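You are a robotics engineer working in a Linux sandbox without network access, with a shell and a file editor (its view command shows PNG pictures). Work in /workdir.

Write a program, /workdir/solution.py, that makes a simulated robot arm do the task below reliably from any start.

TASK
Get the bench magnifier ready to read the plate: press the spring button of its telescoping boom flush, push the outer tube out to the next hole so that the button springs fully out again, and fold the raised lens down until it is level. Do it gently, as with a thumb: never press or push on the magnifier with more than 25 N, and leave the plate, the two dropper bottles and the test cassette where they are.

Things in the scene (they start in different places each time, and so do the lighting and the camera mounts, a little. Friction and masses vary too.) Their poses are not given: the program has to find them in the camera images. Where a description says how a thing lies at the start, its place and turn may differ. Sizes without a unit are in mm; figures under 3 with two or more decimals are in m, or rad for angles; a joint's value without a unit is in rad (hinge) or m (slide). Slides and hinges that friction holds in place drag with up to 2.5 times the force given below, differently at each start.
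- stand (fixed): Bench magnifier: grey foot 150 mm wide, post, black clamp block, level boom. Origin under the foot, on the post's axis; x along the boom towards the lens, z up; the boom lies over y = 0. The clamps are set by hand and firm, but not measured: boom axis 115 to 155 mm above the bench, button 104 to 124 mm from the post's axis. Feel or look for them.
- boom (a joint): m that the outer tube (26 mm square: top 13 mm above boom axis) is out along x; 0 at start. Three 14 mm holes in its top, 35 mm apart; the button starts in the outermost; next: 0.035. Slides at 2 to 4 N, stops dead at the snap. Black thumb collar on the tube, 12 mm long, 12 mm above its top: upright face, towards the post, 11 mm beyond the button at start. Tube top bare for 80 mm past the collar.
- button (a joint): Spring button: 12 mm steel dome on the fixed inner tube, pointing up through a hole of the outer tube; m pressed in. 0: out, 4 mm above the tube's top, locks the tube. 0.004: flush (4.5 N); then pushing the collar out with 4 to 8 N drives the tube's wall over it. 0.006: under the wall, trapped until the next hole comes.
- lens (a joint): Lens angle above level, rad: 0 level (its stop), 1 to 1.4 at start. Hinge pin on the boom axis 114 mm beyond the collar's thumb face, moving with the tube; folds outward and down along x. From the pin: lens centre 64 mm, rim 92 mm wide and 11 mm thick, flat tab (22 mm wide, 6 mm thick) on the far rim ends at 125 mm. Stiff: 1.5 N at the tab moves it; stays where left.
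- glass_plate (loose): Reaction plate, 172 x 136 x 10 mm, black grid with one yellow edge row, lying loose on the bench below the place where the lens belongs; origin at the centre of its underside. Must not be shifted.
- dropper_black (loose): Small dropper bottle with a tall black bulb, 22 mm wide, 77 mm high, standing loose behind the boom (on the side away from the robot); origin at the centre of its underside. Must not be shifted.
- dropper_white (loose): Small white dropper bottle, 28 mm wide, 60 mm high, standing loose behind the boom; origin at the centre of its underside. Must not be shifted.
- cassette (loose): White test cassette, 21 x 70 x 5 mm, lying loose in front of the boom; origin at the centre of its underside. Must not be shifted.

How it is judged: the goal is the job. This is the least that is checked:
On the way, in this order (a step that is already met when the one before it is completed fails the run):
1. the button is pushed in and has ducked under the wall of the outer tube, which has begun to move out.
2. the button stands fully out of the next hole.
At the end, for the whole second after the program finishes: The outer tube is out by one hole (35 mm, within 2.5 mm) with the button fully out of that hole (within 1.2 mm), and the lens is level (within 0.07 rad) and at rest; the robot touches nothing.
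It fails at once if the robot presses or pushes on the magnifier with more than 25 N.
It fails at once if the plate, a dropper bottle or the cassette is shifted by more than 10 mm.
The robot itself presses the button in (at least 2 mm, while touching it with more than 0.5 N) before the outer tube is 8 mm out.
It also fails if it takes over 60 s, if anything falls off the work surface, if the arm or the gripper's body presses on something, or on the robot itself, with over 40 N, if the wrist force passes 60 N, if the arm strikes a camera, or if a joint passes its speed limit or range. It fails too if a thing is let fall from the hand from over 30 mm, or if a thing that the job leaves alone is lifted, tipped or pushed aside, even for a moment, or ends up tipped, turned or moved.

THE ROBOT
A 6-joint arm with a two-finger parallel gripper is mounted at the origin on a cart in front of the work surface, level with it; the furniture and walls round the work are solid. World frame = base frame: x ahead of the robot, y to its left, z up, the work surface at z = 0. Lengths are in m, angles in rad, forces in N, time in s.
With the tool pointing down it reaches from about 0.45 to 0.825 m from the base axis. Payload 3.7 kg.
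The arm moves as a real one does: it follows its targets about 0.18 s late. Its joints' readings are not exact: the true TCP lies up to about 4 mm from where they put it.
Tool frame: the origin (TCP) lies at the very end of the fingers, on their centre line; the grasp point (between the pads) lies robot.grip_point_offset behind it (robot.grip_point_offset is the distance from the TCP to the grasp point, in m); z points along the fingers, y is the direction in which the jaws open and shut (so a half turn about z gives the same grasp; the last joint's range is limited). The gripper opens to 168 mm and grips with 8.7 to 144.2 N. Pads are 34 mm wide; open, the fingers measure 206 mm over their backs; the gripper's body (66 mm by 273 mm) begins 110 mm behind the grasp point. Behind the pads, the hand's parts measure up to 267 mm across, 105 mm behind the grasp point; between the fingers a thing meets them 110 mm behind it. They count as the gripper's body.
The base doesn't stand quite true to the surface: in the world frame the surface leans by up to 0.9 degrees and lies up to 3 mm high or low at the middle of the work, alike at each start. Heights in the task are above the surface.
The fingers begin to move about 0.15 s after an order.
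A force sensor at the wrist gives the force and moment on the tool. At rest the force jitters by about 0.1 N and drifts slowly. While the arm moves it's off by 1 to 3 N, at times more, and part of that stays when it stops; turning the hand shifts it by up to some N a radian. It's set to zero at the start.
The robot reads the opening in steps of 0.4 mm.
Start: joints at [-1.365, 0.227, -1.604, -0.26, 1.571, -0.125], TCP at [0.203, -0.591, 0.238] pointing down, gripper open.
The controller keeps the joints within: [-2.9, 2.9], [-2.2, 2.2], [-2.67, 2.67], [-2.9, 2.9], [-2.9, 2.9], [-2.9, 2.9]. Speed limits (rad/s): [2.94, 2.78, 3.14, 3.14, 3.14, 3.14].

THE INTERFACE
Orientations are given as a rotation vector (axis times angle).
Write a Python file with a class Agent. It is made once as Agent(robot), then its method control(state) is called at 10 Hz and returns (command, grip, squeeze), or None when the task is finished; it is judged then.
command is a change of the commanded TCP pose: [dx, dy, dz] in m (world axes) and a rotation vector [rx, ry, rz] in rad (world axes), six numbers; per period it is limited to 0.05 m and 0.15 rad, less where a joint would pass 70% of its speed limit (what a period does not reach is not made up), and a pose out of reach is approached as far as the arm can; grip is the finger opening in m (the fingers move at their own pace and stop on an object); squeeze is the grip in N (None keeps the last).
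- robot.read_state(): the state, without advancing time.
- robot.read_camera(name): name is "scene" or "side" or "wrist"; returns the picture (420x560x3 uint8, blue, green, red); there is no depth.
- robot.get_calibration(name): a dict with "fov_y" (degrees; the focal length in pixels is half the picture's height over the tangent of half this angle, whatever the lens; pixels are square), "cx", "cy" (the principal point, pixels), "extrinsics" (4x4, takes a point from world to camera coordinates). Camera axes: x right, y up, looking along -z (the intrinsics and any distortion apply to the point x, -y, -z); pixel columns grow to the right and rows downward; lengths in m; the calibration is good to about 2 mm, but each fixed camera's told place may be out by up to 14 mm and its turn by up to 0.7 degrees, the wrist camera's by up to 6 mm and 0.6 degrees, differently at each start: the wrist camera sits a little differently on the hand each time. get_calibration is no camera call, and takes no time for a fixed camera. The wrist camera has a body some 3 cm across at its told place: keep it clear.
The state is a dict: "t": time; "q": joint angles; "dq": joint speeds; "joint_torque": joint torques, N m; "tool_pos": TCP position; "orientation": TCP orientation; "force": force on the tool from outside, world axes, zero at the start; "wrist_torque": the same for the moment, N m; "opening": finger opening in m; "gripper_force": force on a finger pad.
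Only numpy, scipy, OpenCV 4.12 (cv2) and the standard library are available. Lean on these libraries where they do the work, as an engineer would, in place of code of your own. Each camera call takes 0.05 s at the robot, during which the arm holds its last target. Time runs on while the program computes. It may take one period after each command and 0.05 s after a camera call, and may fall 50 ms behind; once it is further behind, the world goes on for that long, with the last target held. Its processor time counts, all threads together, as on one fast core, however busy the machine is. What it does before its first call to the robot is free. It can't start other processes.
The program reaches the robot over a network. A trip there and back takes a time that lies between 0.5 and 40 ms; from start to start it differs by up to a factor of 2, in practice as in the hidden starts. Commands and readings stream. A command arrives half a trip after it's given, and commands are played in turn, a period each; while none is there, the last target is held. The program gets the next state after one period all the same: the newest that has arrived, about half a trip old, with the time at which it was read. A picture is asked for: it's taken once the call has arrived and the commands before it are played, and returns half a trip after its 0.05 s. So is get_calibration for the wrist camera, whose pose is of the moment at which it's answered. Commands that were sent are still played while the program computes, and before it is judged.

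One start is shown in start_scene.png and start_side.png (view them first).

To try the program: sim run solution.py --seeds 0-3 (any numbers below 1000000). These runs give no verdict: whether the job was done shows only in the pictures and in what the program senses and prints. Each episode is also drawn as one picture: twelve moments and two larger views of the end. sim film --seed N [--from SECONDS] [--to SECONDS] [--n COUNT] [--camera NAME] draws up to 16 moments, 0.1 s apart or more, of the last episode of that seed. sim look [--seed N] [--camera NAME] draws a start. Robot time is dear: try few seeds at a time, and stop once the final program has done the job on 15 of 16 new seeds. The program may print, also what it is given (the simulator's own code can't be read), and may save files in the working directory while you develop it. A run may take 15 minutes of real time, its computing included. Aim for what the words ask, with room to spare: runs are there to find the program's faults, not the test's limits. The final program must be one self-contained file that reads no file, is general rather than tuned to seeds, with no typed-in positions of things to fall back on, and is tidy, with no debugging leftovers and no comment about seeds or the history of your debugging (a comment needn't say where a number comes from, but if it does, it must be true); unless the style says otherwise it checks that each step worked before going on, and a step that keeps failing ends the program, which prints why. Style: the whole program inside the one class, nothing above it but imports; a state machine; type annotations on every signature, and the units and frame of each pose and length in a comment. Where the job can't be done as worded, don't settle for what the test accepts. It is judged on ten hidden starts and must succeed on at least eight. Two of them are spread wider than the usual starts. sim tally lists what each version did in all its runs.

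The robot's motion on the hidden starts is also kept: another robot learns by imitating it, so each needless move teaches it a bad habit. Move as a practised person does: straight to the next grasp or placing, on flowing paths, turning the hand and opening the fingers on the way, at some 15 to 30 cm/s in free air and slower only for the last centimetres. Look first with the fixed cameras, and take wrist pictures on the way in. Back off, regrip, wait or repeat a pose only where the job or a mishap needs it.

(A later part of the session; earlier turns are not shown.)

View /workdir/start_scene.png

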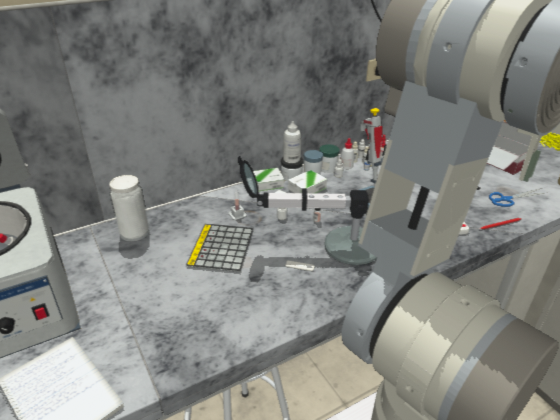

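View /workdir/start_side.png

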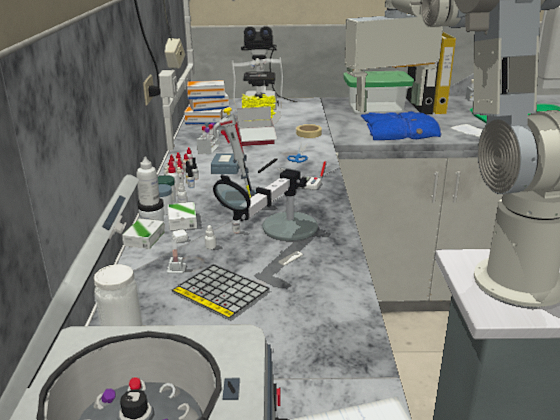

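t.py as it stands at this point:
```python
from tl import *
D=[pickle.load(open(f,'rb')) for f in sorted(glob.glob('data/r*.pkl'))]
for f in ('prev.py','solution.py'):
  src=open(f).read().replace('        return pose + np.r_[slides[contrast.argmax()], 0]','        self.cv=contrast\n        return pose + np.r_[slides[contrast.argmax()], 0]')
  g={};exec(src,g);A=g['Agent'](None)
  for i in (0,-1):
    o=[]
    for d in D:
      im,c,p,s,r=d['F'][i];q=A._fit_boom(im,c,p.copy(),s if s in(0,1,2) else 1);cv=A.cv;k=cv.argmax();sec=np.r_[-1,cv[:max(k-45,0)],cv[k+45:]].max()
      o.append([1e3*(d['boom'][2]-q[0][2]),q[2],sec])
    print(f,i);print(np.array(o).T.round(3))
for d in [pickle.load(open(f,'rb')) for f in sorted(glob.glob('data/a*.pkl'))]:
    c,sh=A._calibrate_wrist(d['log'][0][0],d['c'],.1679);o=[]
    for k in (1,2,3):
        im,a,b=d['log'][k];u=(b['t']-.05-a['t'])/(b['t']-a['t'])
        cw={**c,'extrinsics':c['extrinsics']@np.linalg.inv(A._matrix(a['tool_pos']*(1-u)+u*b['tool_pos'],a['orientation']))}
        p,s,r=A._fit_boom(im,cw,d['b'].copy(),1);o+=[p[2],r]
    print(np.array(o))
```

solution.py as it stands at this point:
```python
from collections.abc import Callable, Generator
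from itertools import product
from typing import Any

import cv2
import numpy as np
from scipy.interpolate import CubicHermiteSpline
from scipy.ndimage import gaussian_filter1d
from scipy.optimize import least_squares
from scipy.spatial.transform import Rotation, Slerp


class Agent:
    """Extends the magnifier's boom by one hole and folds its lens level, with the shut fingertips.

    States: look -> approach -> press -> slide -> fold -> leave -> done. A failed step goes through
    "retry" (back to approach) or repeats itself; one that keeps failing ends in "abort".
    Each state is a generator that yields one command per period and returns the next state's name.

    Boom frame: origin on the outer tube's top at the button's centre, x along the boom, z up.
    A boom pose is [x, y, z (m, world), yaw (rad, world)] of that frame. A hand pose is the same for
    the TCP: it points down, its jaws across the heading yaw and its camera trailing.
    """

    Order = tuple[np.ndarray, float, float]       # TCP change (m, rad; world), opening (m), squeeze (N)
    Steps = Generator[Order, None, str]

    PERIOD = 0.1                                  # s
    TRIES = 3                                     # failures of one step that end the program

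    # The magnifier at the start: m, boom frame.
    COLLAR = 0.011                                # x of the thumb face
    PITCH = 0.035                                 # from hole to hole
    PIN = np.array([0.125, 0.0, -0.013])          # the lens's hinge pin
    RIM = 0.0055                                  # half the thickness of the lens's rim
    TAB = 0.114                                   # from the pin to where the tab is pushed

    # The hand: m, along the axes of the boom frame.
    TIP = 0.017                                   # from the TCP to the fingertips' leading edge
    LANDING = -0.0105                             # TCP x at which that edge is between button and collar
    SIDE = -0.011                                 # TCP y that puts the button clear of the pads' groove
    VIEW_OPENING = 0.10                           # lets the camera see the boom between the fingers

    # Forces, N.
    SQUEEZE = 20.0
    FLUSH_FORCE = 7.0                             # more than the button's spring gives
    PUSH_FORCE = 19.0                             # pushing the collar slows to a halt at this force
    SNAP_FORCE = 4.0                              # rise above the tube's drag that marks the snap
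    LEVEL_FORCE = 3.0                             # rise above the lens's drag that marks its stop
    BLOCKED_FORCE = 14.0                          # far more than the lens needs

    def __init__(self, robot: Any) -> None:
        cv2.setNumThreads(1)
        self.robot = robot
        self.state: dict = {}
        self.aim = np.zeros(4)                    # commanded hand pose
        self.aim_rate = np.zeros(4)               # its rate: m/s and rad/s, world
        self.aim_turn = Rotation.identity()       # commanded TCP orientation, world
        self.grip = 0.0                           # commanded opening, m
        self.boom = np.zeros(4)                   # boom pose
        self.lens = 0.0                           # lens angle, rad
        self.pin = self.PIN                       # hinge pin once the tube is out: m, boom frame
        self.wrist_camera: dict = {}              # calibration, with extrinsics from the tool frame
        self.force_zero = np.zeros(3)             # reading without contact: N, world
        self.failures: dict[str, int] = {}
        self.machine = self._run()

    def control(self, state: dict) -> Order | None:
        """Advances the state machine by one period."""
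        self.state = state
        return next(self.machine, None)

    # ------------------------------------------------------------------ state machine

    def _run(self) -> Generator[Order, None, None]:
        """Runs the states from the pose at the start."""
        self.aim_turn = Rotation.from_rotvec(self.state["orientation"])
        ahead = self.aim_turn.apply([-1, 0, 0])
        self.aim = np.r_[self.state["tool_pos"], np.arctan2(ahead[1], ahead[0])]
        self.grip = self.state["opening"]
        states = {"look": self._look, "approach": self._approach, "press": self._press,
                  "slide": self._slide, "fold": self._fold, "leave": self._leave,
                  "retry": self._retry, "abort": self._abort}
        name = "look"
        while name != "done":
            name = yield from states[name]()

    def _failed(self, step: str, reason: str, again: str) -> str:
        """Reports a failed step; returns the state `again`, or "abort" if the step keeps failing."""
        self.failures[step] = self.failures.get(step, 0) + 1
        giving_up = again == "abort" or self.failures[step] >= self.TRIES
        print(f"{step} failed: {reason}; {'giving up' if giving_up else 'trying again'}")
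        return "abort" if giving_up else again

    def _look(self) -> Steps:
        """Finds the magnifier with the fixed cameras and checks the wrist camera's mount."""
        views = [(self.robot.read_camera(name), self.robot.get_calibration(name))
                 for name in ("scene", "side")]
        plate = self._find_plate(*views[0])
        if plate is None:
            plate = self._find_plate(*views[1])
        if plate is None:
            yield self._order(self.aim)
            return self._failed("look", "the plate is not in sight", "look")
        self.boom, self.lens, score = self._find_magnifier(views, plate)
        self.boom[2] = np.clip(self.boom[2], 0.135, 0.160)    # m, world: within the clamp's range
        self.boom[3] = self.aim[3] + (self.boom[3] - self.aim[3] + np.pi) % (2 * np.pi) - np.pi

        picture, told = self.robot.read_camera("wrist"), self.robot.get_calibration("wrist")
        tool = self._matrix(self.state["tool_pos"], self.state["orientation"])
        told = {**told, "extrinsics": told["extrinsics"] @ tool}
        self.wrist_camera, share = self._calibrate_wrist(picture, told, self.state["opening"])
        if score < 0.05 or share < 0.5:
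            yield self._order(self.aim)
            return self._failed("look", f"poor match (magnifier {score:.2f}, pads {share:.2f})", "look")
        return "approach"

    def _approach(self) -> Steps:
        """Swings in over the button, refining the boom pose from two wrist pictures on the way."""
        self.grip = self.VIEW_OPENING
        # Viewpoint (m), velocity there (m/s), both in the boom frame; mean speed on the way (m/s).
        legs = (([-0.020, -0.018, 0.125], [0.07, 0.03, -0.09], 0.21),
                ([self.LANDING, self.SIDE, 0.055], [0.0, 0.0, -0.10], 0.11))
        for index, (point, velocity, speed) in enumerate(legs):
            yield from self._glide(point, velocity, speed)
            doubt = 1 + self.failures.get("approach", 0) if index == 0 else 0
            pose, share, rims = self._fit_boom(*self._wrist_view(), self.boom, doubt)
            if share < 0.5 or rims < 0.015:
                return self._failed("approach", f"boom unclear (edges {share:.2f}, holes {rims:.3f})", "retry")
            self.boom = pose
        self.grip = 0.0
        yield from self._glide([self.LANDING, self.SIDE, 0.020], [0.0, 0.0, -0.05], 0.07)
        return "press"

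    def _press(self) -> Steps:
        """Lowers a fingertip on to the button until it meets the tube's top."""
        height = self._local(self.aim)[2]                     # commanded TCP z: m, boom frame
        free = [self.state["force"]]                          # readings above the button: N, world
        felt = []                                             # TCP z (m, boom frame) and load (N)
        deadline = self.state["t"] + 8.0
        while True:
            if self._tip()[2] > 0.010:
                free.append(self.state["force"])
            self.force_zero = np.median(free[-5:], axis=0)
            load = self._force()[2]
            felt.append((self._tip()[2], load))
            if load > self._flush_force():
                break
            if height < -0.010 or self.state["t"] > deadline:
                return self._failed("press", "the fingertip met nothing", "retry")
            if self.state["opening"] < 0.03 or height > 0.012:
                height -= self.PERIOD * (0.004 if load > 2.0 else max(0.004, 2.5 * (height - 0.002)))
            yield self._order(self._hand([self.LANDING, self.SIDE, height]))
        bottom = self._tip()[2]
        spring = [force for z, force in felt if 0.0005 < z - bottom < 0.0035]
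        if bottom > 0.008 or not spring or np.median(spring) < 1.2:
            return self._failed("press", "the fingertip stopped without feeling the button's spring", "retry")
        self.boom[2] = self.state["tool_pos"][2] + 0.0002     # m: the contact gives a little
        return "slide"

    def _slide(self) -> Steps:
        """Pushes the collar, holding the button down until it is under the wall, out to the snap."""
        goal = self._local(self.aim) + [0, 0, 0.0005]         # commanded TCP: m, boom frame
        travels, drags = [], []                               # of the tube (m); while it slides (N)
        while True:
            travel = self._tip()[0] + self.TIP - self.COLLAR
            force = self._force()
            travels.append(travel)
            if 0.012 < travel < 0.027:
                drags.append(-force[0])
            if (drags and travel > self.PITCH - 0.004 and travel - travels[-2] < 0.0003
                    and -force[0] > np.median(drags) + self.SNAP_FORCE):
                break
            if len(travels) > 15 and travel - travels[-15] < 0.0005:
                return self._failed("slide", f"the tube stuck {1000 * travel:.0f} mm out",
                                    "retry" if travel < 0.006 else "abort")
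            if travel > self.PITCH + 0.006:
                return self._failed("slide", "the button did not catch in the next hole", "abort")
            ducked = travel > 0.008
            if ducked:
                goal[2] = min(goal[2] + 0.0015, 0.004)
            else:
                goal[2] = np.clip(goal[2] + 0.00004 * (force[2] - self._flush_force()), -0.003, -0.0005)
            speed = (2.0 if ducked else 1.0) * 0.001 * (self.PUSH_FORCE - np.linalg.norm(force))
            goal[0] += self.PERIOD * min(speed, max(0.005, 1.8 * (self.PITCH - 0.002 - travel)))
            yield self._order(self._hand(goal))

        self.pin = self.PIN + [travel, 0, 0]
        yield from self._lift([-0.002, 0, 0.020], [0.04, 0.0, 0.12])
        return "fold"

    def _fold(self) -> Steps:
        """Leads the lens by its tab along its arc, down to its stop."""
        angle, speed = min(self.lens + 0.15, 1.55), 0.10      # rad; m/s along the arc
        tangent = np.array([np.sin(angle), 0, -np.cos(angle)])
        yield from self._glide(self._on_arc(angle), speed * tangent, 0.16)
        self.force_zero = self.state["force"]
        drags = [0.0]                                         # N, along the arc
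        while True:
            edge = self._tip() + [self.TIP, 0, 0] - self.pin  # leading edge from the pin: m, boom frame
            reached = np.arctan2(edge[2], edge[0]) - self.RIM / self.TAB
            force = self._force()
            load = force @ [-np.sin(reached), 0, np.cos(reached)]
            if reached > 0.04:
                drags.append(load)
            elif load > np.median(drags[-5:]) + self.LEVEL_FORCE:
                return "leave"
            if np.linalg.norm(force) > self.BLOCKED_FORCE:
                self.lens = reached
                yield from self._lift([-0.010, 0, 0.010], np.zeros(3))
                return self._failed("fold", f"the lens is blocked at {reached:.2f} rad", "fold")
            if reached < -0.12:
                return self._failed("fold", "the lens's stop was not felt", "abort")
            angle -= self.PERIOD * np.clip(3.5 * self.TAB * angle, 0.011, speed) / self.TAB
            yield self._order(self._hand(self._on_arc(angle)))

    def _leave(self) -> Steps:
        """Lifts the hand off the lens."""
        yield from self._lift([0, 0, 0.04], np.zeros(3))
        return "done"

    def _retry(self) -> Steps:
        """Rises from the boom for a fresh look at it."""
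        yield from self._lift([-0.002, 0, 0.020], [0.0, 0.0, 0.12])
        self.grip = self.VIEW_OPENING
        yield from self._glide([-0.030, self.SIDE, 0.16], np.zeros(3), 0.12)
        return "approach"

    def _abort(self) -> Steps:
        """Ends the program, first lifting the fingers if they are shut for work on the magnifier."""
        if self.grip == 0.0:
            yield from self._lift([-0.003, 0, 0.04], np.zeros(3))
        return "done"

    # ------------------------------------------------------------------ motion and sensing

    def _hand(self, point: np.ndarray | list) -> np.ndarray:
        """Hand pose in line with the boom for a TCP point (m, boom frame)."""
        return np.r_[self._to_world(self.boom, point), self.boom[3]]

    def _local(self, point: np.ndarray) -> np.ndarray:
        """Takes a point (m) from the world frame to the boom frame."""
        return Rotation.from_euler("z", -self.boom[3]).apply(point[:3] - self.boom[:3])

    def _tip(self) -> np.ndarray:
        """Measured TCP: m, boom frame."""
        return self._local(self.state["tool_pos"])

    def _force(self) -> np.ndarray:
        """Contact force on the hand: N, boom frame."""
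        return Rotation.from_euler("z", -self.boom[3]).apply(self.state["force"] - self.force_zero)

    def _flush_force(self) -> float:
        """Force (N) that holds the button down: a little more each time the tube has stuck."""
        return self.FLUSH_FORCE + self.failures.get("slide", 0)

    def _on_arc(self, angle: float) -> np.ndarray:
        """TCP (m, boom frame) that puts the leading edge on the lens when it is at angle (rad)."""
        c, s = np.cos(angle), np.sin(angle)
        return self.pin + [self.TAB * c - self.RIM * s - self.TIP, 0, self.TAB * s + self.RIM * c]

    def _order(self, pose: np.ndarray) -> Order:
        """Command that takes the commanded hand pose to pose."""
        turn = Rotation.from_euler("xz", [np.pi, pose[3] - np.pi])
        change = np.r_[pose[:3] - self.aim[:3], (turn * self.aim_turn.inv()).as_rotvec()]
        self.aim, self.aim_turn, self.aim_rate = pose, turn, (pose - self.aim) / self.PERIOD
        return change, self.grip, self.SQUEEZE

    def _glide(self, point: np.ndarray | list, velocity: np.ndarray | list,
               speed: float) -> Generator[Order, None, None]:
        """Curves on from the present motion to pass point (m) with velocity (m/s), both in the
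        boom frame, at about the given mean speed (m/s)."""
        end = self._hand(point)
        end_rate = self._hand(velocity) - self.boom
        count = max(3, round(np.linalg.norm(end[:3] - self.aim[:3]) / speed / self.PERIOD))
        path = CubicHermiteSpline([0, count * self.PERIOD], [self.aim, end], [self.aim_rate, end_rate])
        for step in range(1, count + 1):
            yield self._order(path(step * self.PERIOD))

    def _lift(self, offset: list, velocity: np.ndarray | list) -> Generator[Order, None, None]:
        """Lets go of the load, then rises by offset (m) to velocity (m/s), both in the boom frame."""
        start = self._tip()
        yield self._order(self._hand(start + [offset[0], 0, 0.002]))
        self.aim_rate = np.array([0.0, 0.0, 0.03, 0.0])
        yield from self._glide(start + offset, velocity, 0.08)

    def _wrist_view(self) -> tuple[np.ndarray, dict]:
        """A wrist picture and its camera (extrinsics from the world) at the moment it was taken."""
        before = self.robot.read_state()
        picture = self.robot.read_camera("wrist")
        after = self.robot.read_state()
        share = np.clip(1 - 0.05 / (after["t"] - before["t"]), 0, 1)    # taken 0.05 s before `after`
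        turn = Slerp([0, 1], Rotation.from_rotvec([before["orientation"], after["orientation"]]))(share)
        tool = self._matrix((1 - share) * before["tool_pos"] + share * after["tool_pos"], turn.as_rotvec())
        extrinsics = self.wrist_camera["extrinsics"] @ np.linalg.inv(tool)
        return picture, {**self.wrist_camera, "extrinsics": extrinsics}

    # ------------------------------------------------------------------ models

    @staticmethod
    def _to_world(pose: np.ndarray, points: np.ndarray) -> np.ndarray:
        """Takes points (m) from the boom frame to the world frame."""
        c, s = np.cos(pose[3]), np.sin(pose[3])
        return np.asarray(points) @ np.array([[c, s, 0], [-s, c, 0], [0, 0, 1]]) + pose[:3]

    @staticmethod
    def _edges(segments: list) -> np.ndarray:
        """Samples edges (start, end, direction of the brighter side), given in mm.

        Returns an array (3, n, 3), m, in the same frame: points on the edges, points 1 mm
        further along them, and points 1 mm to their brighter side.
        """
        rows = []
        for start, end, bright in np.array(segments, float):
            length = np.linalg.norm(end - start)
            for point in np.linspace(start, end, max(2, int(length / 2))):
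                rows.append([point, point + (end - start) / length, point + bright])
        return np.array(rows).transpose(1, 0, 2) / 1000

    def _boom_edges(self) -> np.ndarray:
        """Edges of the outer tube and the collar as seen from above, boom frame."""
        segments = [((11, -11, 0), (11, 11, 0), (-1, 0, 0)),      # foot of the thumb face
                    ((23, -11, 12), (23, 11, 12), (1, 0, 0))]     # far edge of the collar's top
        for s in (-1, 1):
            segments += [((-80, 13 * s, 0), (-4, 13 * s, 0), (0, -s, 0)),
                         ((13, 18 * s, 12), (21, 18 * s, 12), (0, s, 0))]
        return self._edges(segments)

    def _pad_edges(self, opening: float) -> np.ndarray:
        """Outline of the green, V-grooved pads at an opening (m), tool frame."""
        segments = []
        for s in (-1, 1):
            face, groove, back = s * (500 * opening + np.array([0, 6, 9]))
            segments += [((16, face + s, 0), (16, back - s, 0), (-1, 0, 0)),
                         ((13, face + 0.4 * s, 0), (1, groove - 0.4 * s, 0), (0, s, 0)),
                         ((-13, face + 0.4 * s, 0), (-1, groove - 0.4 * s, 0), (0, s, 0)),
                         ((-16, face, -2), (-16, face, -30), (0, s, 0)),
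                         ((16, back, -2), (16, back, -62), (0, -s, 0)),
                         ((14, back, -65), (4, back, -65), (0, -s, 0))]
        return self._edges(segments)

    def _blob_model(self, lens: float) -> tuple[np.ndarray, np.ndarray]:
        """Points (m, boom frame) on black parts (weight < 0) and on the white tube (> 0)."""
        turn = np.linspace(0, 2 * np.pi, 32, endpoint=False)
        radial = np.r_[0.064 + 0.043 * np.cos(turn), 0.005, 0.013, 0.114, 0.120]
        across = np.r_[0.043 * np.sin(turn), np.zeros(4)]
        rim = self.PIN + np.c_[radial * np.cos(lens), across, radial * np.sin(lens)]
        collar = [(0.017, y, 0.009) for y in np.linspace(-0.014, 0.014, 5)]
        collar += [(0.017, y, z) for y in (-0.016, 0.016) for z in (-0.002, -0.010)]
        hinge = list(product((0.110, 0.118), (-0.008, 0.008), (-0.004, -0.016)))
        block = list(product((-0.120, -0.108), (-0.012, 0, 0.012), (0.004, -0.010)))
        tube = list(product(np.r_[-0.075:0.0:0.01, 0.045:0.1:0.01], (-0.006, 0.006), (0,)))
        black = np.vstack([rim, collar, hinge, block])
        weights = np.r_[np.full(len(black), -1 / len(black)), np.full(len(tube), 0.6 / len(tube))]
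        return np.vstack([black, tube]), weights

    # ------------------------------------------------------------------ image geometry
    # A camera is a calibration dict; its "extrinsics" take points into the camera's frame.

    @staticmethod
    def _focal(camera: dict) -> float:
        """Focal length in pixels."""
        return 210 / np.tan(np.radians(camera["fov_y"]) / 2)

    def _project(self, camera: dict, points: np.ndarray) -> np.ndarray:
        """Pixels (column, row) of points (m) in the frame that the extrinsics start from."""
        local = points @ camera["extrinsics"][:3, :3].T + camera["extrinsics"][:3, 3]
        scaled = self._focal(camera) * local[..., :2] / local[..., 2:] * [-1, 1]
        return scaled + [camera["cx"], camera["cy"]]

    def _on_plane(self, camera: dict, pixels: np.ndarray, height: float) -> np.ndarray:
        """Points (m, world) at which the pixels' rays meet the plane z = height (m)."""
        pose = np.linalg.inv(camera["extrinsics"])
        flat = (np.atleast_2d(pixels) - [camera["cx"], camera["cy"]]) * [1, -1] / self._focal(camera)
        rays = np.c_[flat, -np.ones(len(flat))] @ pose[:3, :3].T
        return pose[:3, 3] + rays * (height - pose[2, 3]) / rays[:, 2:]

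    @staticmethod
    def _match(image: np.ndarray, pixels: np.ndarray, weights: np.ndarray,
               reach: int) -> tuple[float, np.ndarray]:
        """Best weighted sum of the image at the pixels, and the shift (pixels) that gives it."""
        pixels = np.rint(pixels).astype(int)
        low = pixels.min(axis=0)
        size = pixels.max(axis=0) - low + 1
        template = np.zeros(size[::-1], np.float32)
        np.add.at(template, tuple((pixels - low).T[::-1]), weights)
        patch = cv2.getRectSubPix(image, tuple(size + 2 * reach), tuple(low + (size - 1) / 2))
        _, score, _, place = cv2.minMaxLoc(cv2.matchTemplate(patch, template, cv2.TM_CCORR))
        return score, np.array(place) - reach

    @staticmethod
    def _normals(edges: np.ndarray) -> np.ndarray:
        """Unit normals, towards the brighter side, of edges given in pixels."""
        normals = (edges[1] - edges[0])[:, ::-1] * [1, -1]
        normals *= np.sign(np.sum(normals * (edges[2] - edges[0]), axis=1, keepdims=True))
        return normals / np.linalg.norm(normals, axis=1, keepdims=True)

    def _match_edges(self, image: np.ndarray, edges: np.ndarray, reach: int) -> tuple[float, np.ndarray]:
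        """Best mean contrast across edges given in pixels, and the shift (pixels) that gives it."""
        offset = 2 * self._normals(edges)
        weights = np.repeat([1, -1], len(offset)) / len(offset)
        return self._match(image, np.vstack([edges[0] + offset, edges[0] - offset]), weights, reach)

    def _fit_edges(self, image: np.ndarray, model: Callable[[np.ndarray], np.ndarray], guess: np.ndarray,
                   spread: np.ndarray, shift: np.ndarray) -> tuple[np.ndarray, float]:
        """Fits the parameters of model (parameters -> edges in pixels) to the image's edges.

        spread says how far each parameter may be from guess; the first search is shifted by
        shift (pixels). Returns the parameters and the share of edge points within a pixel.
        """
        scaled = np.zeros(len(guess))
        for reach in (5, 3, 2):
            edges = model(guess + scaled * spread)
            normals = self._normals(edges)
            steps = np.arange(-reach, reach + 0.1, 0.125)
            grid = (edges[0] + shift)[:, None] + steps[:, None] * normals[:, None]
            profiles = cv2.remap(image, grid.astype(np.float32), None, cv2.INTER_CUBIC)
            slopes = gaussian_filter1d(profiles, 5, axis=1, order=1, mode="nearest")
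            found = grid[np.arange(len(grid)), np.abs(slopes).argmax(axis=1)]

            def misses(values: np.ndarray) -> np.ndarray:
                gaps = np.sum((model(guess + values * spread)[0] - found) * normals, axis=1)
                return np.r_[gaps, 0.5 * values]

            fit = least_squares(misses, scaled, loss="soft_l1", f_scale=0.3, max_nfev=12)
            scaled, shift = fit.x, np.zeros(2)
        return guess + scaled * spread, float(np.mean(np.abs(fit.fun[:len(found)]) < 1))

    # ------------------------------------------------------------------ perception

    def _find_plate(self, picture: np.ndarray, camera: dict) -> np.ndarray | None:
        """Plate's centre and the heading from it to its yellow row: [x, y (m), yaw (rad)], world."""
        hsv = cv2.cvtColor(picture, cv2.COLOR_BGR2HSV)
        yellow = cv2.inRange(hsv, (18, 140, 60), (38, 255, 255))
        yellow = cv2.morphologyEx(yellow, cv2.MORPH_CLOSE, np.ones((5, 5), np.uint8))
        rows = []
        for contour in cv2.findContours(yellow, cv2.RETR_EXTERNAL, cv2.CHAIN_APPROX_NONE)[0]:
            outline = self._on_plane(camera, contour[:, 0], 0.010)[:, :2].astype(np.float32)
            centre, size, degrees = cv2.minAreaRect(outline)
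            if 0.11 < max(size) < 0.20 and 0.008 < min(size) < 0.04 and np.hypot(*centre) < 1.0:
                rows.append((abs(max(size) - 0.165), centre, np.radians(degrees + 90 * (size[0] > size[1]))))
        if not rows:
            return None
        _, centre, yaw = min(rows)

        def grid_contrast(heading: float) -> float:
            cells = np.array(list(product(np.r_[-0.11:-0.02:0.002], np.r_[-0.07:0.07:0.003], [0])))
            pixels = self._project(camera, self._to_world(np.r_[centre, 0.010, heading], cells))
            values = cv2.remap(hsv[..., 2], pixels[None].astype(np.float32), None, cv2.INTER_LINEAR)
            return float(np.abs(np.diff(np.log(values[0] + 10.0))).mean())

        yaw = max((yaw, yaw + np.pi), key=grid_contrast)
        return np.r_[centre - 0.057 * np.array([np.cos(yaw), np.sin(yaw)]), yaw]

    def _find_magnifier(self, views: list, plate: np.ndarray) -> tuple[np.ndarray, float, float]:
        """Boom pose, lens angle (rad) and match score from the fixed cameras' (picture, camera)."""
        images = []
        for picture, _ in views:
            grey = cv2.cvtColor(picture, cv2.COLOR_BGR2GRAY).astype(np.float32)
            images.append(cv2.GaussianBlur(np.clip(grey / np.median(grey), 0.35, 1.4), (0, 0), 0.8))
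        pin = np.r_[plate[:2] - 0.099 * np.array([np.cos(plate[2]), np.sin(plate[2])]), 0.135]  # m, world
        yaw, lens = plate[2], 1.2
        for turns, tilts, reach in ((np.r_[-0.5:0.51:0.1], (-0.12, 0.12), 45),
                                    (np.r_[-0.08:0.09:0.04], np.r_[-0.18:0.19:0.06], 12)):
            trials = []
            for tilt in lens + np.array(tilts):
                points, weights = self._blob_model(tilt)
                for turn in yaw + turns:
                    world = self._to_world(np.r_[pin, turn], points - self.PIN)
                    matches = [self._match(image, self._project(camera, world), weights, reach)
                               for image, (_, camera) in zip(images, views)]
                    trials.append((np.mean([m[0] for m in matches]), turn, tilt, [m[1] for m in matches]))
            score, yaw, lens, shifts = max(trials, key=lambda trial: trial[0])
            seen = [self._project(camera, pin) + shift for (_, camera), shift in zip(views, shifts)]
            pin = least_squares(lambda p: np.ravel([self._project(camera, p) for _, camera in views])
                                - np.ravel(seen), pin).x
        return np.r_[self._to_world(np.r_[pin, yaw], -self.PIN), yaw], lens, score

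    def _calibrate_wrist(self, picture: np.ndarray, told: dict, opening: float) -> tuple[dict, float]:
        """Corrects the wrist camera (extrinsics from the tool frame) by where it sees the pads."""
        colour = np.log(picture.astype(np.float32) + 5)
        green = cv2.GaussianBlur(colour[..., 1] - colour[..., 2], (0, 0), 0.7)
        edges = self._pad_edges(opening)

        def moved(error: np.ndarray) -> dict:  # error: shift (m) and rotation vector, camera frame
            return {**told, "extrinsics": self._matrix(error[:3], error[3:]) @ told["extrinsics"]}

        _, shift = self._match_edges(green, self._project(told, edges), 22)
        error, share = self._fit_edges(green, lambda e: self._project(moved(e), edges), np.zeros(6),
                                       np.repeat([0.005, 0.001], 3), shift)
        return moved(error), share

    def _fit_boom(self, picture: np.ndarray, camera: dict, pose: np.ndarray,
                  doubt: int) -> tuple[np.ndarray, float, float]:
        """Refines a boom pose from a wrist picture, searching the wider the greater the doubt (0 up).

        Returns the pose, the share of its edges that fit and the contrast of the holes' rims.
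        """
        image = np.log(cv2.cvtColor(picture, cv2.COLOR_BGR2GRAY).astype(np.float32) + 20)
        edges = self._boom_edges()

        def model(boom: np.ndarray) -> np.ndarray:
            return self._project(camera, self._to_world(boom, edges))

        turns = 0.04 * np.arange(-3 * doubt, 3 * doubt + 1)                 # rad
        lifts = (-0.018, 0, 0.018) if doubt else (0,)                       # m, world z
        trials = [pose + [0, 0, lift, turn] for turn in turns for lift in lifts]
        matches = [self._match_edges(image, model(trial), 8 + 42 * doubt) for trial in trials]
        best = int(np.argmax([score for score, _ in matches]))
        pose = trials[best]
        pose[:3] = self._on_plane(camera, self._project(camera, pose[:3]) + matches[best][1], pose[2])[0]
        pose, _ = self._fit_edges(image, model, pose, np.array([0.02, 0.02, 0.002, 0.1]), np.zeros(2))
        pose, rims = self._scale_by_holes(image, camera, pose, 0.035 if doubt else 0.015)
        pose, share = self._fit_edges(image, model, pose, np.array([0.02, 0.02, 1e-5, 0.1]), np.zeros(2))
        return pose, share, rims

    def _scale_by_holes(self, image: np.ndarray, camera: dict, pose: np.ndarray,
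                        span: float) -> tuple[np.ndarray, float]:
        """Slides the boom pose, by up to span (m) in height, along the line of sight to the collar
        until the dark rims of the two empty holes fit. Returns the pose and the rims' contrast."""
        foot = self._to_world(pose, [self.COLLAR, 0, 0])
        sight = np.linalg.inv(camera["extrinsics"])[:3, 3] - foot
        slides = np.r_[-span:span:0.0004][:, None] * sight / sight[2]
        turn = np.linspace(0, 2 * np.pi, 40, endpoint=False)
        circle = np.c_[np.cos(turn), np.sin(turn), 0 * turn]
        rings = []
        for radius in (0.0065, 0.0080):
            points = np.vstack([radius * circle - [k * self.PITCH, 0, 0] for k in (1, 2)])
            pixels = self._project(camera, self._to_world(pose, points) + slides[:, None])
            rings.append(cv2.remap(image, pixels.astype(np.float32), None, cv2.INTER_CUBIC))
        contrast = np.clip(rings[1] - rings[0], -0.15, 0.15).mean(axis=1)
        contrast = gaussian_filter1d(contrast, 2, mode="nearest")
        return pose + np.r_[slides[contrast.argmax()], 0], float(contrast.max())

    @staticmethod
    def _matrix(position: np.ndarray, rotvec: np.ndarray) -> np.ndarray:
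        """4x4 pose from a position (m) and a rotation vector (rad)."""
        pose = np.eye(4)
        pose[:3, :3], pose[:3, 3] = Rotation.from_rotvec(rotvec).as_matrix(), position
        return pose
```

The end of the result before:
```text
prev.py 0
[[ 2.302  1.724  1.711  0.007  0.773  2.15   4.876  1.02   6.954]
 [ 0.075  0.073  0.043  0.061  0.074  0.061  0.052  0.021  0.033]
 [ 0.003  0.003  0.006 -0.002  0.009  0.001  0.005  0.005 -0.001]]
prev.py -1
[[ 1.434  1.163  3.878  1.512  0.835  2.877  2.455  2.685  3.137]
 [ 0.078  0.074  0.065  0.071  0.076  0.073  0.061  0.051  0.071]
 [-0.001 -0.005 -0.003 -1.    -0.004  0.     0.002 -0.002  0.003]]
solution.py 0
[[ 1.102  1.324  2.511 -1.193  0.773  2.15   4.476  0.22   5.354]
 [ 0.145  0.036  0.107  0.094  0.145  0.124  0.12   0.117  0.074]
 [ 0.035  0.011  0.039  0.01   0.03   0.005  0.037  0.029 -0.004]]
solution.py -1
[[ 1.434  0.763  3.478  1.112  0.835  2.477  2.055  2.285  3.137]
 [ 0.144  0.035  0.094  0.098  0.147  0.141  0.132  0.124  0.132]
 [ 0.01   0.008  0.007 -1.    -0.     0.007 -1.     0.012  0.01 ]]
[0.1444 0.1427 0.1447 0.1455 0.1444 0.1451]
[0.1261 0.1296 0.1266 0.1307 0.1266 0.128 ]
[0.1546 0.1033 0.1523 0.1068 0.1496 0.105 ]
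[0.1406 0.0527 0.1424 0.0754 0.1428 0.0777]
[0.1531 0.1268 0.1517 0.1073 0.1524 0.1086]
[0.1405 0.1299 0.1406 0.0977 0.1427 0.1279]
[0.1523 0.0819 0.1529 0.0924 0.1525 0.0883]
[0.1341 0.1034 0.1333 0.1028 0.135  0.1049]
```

```bash
cd /workdir; python3 - <<'E'
s=open('solution.py').read()
def rep(a,b):
    global s
    assert s.count(a)==1,a
    s=s.replace(a,b)
rep("(0.0065, 0.0080)","(0.0055, 0.0067, 0.0081)")
rep('''        contrast = np.clip(rings[1] - rings[0], -0.15, 0.15).mean(axis=1)
        contrast = gaussian_filter1d(contrast, 2, mode="nearest")
''','''        inside, rim, outside = rings
        as_ring = np.clip((inside + outside) / 2 - rim, -0.08, 0.08)        # how a lit hole looks
        as_disc = np.clip(outside - rim, -0.10, 0.10)                       # how a shaded one looks
        contrast = gaussian_filter1d((as_ring + as_disc).mean(axis=1), 2, mode="nearest")
''')
rep("rims < 0.015","rims < 0.035")
open('solution.py','w').write(s)
E
sed -i "s/('prev.py','solution.py')/('solution.py',)/" t.py; OMP_NUM_THREADS=1 python3 t.py; sed -n 1,300p solution.py
```

```text
solution.py 0
[[ 1.902  2.124  1.311  0.007  0.373  2.15   4.476  0.62   6.554]
 [ 0.176  0.123  0.129  0.141  0.175  0.16   0.15   0.12   0.104]
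 [ 0.018  0.01   0.035  0.004  0.017  0.002  0.02   0.023 -0.003]]
solution.py -1
[[ 1.034  1.163  3.478  1.512  0.835  2.477  2.455  2.285  3.137]
 [ 0.178  0.124  0.146  0.157  0.178  0.174  0.164  0.151  0.171]
 [ 0.005 -0.     0.002 -1.    -0.005  0.006  0.009  0.007  0.012]]
[0.144  0.1726 0.1447 0.1773 0.1444 0.1787]
[0.1261 0.1478 0.1266 0.1546 0.1266 0.155 ]
[0.1538 0.117  0.1515 0.1284 0.1492 0.1335]
[0.141  0.1157 0.1416 0.1485 0.1428 0.1521]
[0.1523 0.1618 0.1513 0.1511 0.1516 0.153 ]
[0.1401 0.1553 0.1406 0.1354 0.1427 0.1525]
[0.1519 0.1472 0.1529 0.148  0.1529 0.1483]
[0.1337 0.1201 0.1329 0.1345 0.135  0.139 ]
from collections.abc import Callable, Generator
from itertools import product
from typing import Any

import cv2
import numpy as np
from scipy.interpolate import CubicHermiteSpline
from scipy.ndimage import gaussian_filter1d
from scipy.optimize import least_squares
from scipy.spatial.transform import Rotation, Slerp


class Agent:
    """Extends the magnifier's boom by one hole and folds its lens level, with the shut fingertips.

    States: look -> approach -> press -> slide -> fold -> leave -> done. A failed step goes through
    "retry" (back to approach) or repeats itself; one that keeps failing ends in "abort".
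    Each state is a generator that yields one command per period and returns the next state's name.

    Boom frame: origin on the outer tube's top at the button's centre, x along the boom, z up.
    A boom pose is [x, y, z (m, world), yaw (rad, world)] of that frame. A hand pose is the same for
    the TCP: it points down, its jaws across the heading yaw and its camera trailing.
    """

    Order = tuple[np.ndarray, float, float]       # TCP change (m, rad; world), opening (m), squeeze (N)
    Steps = Generator[Order, None, str]

    PERIOD = 0.1                                  # s
    TRIES = 3                                     # failures of one step that end the program

    # The magnifier at the start: m, boom frame.
    COLLAR = 0.011                                # x of the thumb face
    PITCH = 0.035                                 # from hole to hole
    PIN = np.array([0.125, 0.0, -0.013])          # the lens's hinge pin
    RIM = 0.0055                                  # half the thickness of the lens's rim
    TAB = 0.114                                   # from the pin to where the tab is pushed

    # The hand: m, along the axes of the boom frame.
    TIP = 0.017                                   # from the TCP to the fingertips' leading edge
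    LANDING = -0.0105                             # TCP x at which that edge is between button and collar
    SIDE = -0.011                                 # TCP y that puts the button clear of the pads' groove
    VIEW_OPENING = 0.10                           # lets the camera see the boom between the fingers

    # Forces, N.
    SQUEEZE = 20.0
    FLUSH_FORCE = 7.0                             # more than the button's spring gives
    PUSH_FORCE = 19.0                             # pushing the collar slows to a halt at this force
    SNAP_FORCE = 4.0                              # rise above the tube's drag that marks the snap
    LEVEL_FORCE = 3.0                             # rise above the lens's drag that marks its stop
    BLOCKED_FORCE = 14.0                          # far more than the lens needs

    def __init__(self, robot: Any) -> None:
        cv2.setNumThreads(1)
        self.robot = robot
        self.state: dict = {}
        self.aim = np.zeros(4)                    # commanded hand pose
        self.aim_rate = np.zeros(4)               # its rate: m/s and rad/s, world
        self.aim_turn = Rotation.identity()       # commanded TCP orientation, world
        self.grip = 0.0                           # commanded opening, m
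        self.boom = np.zeros(4)                   # boom pose
        self.lens = 0.0                           # lens angle, rad
        self.pin = self.PIN                       # hinge pin once the tube is out: m, boom frame
        self.wrist_camera: dict = {}              # calibration, with extrinsics from the tool frame
        self.force_zero = np.zeros(3)             # reading without contact: N, world
        self.failures: dict[str, int] = {}
        self.machine = self._run()

    def control(self, state: dict) -> Order | None:
        """Advances the state machine by one period."""
        self.state = state
        return next(self.machine, None)

    # ------------------------------------------------------------------ state machine

    def _run(self) -> Generator[Order, None, None]:
        """Runs the states from the pose at the start."""
        self.aim_turn = Rotation.from_rotvec(self.state["orientation"])
        ahead = self.aim_turn.apply([-1, 0, 0])
        self.aim = np.r_[self.state["tool_pos"], np.arctan2(ahead[1], ahead[0])]
        self.grip = self.state["opening"]
        states = {"look": self._look, "approach": self._approach, "press": self._press,
                  "slide": self._slide, "fold": self._fold, "leave": self._leave,
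                  "retry": self._retry, "abort": self._abort}
        name = "look"
        while name != "done":
            name = yield from states[name]()

    def _failed(self, step: str, reason: str, again: str) -> str:
        """Reports a failed step; returns the state `again`, or "abort" if the step keeps failing."""
        self.failures[step] = self.failures.get(step, 0) + 1
        giving_up = again == "abort" or self.failures[step] >= self.TRIES
        print(f"{step} failed: {reason}; {'giving up' if giving_up else 'trying again'}")
        return "abort" if giving_up else again

    def _look(self) -> Steps:
        """Finds the magnifier with the fixed cameras and checks the wrist camera's mount."""
        views = [(self.robot.read_camera(name), self.robot.get_calibration(name))
                 for name in ("scene", "side")]
        plate = self._find_plate(*views[0])
        if plate is None:
            plate = self._find_plate(*views[1])
        if plate is None:
            yield self._order(self.aim)
            return self._failed("look", "the plate is not in sight", "look")
        self.boom, self.lens, score = self._find_magnifier(views, plate)
        self.boom[2] = np.clip(self.boom[2], 0.135, 0.160)    # m, world: within the clamp's range
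        self.boom[3] = self.aim[3] + (self.boom[3] - self.aim[3] + np.pi) % (2 * np.pi) - np.pi

        picture, told = self.robot.read_camera("wrist"), self.robot.get_calibration("wrist")
        tool = self._matrix(self.state["tool_pos"], self.state["orientation"])
        told = {**told, "extrinsics": told["extrinsics"] @ tool}
        self.wrist_camera, share = self._calibrate_wrist(picture, told, self.state["opening"])
        if score < 0.05 or share < 0.5:
            yield self._order(self.aim)
            return self._failed("look", f"poor match (magnifier {score:.2f}, pads {share:.2f})", "look")
        return "approach"

    def _approach(self) -> Steps:
        """Swings in over the button, refining the boom pose from two wrist pictures on the way."""
        self.grip = self.VIEW_OPENING
        # Viewpoint (m), velocity there (m/s), both in the boom frame; mean speed on the way (m/s).
        legs = (([-0.020, -0.018, 0.125], [0.07, 0.03, -0.09], 0.21),
                ([self.LANDING, self.SIDE, 0.055], [0.0, 0.0, -0.10], 0.11))
        for index, (point, velocity, speed) in enumerate(legs):
            yield from self._glide(point, velocity, speed)
            doubt = 1 + self.failures.get("approach", 0) if index == 0 else 0
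            pose, share, rims = self._fit_boom(*self._wrist_view(), self.boom, doubt)
            if share < 0.5 or rims < 0.035:
                return self._failed("approach", f"boom unclear (edges {share:.2f}, holes {rims:.3f})", "retry")
            self.boom = pose
        self.grip = 0.0
        yield from self._glide([self.LANDING, self.SIDE, 0.020], [0.0, 0.0, -0.05], 0.07)
        return "press"

    def _press(self) -> Steps:
        """Lowers a fingertip on to the button until it meets the tube's top."""
        height = self._local(self.aim)[2]                     # commanded TCP z: m, boom frame
        free = [self.state["force"]]                          # readings above the button: N, world
        felt = []                                             # TCP z (m, boom frame) and load (N)
        deadline = self.state["t"] + 8.0
        while True:
            if self._tip()[2] > 0.010:
                free.append(self.state["force"])
            self.force_zero = np.median(free[-5:], axis=0)
            load = self._force()[2]
            felt.append((self._tip()[2], load))
            if load > self._flush_force():
                break
            if height < -0.010 or self.state["t"] > deadline:
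                return self._failed("press", "the fingertip met nothing", "retry")
            if self.state["opening"] < 0.03 or height > 0.012:
                height -= self.PERIOD * (0.004 if load > 2.0 else max(0.004, 2.5 * (height - 0.002)))
            yield self._order(self._hand([self.LANDING, self.SIDE, height]))
        bottom = self._tip()[2]
        spring = [force for z, force in felt if 0.0005 < z - bottom < 0.0035]
        if bottom > 0.008 or not spring or np.median(spring) < 1.2:
            return self._failed("press", "the fingertip stopped without feeling the button's spring", "retry")
        self.boom[2] = self.state["tool_pos"][2] + 0.0002     # m: the contact gives a little
        return "slide"

    def _slide(self) -> Steps:
        """Pushes the collar, holding the button down until it is under the wall, out to the snap."""
        goal = self._local(self.aim) + [0, 0, 0.0005]         # commanded TCP: m, boom frame
        travels, drags = [], []                               # of the tube (m); while it slides (N)
        while True:
            travel = self._tip()[0] + self.TIP - self.COLLAR
            force = self._force()
            travels.append(travel)
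            if 0.012 < travel < 0.027:
                drags.append(-force[0])
            if (drags and travel > self.PITCH - 0.004 and travel - travels[-2] < 0.0003
                    and -force[0] > np.median(drags) + self.SNAP_FORCE):
                break
            if len(travels) > 15 and travel - travels[-15] < 0.0005:
                return self._failed("slide", f"the tube stuck {1000 * travel:.0f} mm out",
                                    "retry" if travel < 0.006 else "abort")
            if travel > self.PITCH + 0.006:
                return self._failed("slide", "the button did not catch in the next hole", "abort")
            ducked = travel > 0.008
            if ducked:
                goal[2] = min(goal[2] + 0.0015, 0.004)
            else:
                goal[2] = np.clip(goal[2] + 0.00004 * (force[2] - self._flush_force()), -0.003, -0.0005)
            speed = (2.0 if ducked else 1.0) * 0.001 * (self.PUSH_FORCE - np.linalg.norm(force))
            goal[0] += self.PERIOD * min(speed, max(0.005, 1.8 * (self.PITCH - 0.002 - travel)))
            yield self._order(self._hand(goal))

        self.pin = self.PIN + [travel, 0, 0]
        yield from self._lift([-0.002, 0, 0.020], [0.04, 0.0, 0.12])
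        return "fold"

    def _fold(self) -> Steps:
        """Leads the lens by its tab along its arc, down to its stop."""
        angle, speed = min(self.lens + 0.15, 1.55), 0.10      # rad; m/s along the arc
        tangent = np.array([np.sin(angle), 0, -np.cos(angle)])
        yield from self._glide(self._on_arc(angle), speed * tangent, 0.16)
        self.force_zero = self.state["force"]
        drags = [0.0]                                         # N, along the arc
        while True:
            edge = self._tip() + [self.TIP, 0, 0] - self.pin  # leading edge from the pin: m, boom frame
            reached = np.arctan2(edge[2], edge[0]) - self.RIM / self.TAB
            force = self._force()
            load = force @ [-np.sin(reached), 0, np.cos(reached)]
            if reached > 0.04:
                drags.append(load)
            elif load > np.median(drags[-5:]) + self.LEVEL_FORCE:
                return "leave"
            if np.linalg.norm(force) > self.BLOCKED_FORCE:
                self.lens = reached
                yield from self._lift([-0.010, 0, 0.010], np.zeros(3))
                return self._failed("fold", f"the lens is blocked at {reached:.2f} rad", "fold")
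            if reached < -0.12:
                return self._failed("fold", "the lens's stop was not felt", "abort")
            angle -= self.PERIOD * np.clip(3.5 * self.TAB * angle, 0.011, speed) / self.TAB
            yield self._order(self._hand(self._on_arc(angle)))

    def _leave(self) -> Steps:
        """Lifts the hand off the lens."""
        yield from self._lift([0, 0, 0.04], np.zeros(3))
        return "done"

    def _retry(self) -> Steps:
        """Rises from the boom for a fresh look at it."""
        yield from self._lift([-0.002, 0, 0.020], [0.0, 0.0, 0.12])
        self.grip = self.VIEW_OPENING
        yield from self._glide([-0.030, self.SIDE, 0.16], np.zeros(3), 0.12)
        return "approach"

    def _abort(self) -> Steps:
        """Ends the program, first lifting the fingers if they are shut for work on the magnifier."""
        if self.grip == 0.0:
            yield from self._lift([-0.003, 0, 0.04], np.zeros(3))
        return "done"

    # ------------------------------------------------------------------ motion and sensing

    def _hand(self, point: np.ndarray | list) -> np.ndarray:
        """Hand pose in line with the boom for a TCP point (m, boom frame)."""
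        return np.r_[self._to_world(self.boom, point), self.boom[3]]

    def _local(self, point: np.ndarray) -> np.ndarray:
        """Takes a point (m) from the world frame to the boom frame."""
        return Rotation.from_euler("z", -self.boom[3]).apply(point[:3] - self.boom[:3])

    def _tip(self) -> np.ndarray:
        """Measured TCP: m, boom frame."""
        return self._local(self.state["tool_pos"])

    def _force(self) -> np.ndarray:
        """Contact force on the hand: N, boom frame."""
        return Rotation.from_euler("z", -self.boom[3]).apply(self.state["force"] - self.force_zero)

    def _flush_force(self) -> float:
        """Force (N) that holds the button down: a little more each time the tube has stuck."""
        return self.FLUSH_FORCE + self.failures.get("slide", 0)

    def _on_arc(self, angle: float) -> np.ndarray:
        """TCP (m, boom frame) that puts the leading edge on the lens when it is at angle (rad)."""
        c, s = np.cos(angle), np.sin(angle)
        return self.pin + [self.TAB * c - self.RIM * s - self.TIP, 0, self.TAB * s + self.RIM * c]

    def _order(self, pose: np.ndarray) -> Order:
        """Command that takes the commanded hand pose to pose."""
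        turn = Rotation.from_euler("xz", [np.pi, pose[3] - np.pi])
        change = np.r_[pose[:3] - self.aim[:3], (turn * self.aim_turn.inv()).as_rotvec()]
        self.aim, self.aim_turn, self.aim_rate = pose, turn, (pose - self.aim) / self.PERIOD
        return change, self.grip, self.SQUEEZE

    def _glide(self, point: np.ndarray | list, velocity: np.ndarray | list,
               speed: float) -> Generator[Order, None, None]:
        """Curves on from the present motion to pass point (m) with velocity (m/s), both in the
        boom frame, at about the given mean speed (m/s)."""
        end = self._hand(point)
        end_rate = self._hand(velocity) - self.boom
        count = max(3, round(np.linalg.norm(end[:3] - self.aim[:3]) / speed / self.PERIOD))
        path = CubicHermiteSpline([0, count * self.PERIOD], [self.aim, end], [self.aim_rate, end_rate])
        for step in range(1, count + 1):
            yield self._order(path(step * self.PERIOD))

    def _lift(self, offset: list, velocity: np.ndarray | list) -> Generator[Order, None, None]:
        """Lets go of the load, then rises by offset (m) to velocity (m/s), both in the boom frame."""
        start = self._tip()
        yield self._order(self._hand(start + [offset[0], 0, 0.002]))
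        self.aim_rate = np.array([0.0, 0.0, 0.03, 0.0])
        yield from self._glide(start + offset, velocity, 0.08)

    def _wrist_view(self) -> tuple[np.ndarray, dict]:
        """A wrist picture and its camera (extrinsics from the world) at the moment it was taken."""
        before = self.robot.read_state()
        picture = self.robot.read_camera("wrist")
        after = self.robot.read_state()
        share = np.clip(1 - 0.05 / (after["t"] - before["t"]), 0, 1)    # taken 0.05 s before `after`
        turn = Slerp([0, 1], Rotation.from_rotvec([before["orientation"], after["orientation"]]))(share)
        tool = self._matrix((1 - share) * before["tool_pos"] + share * after["tool_pos"], turn.as_rotvec())
        extrinsics = self.wrist_camera["extrinsics"] @ np.linalg.inv(tool)
        return picture, {**self.wrist_camera, "extrinsics": extrinsics}

    # ------------------------------------------------------------------ models

    @staticmethod
```

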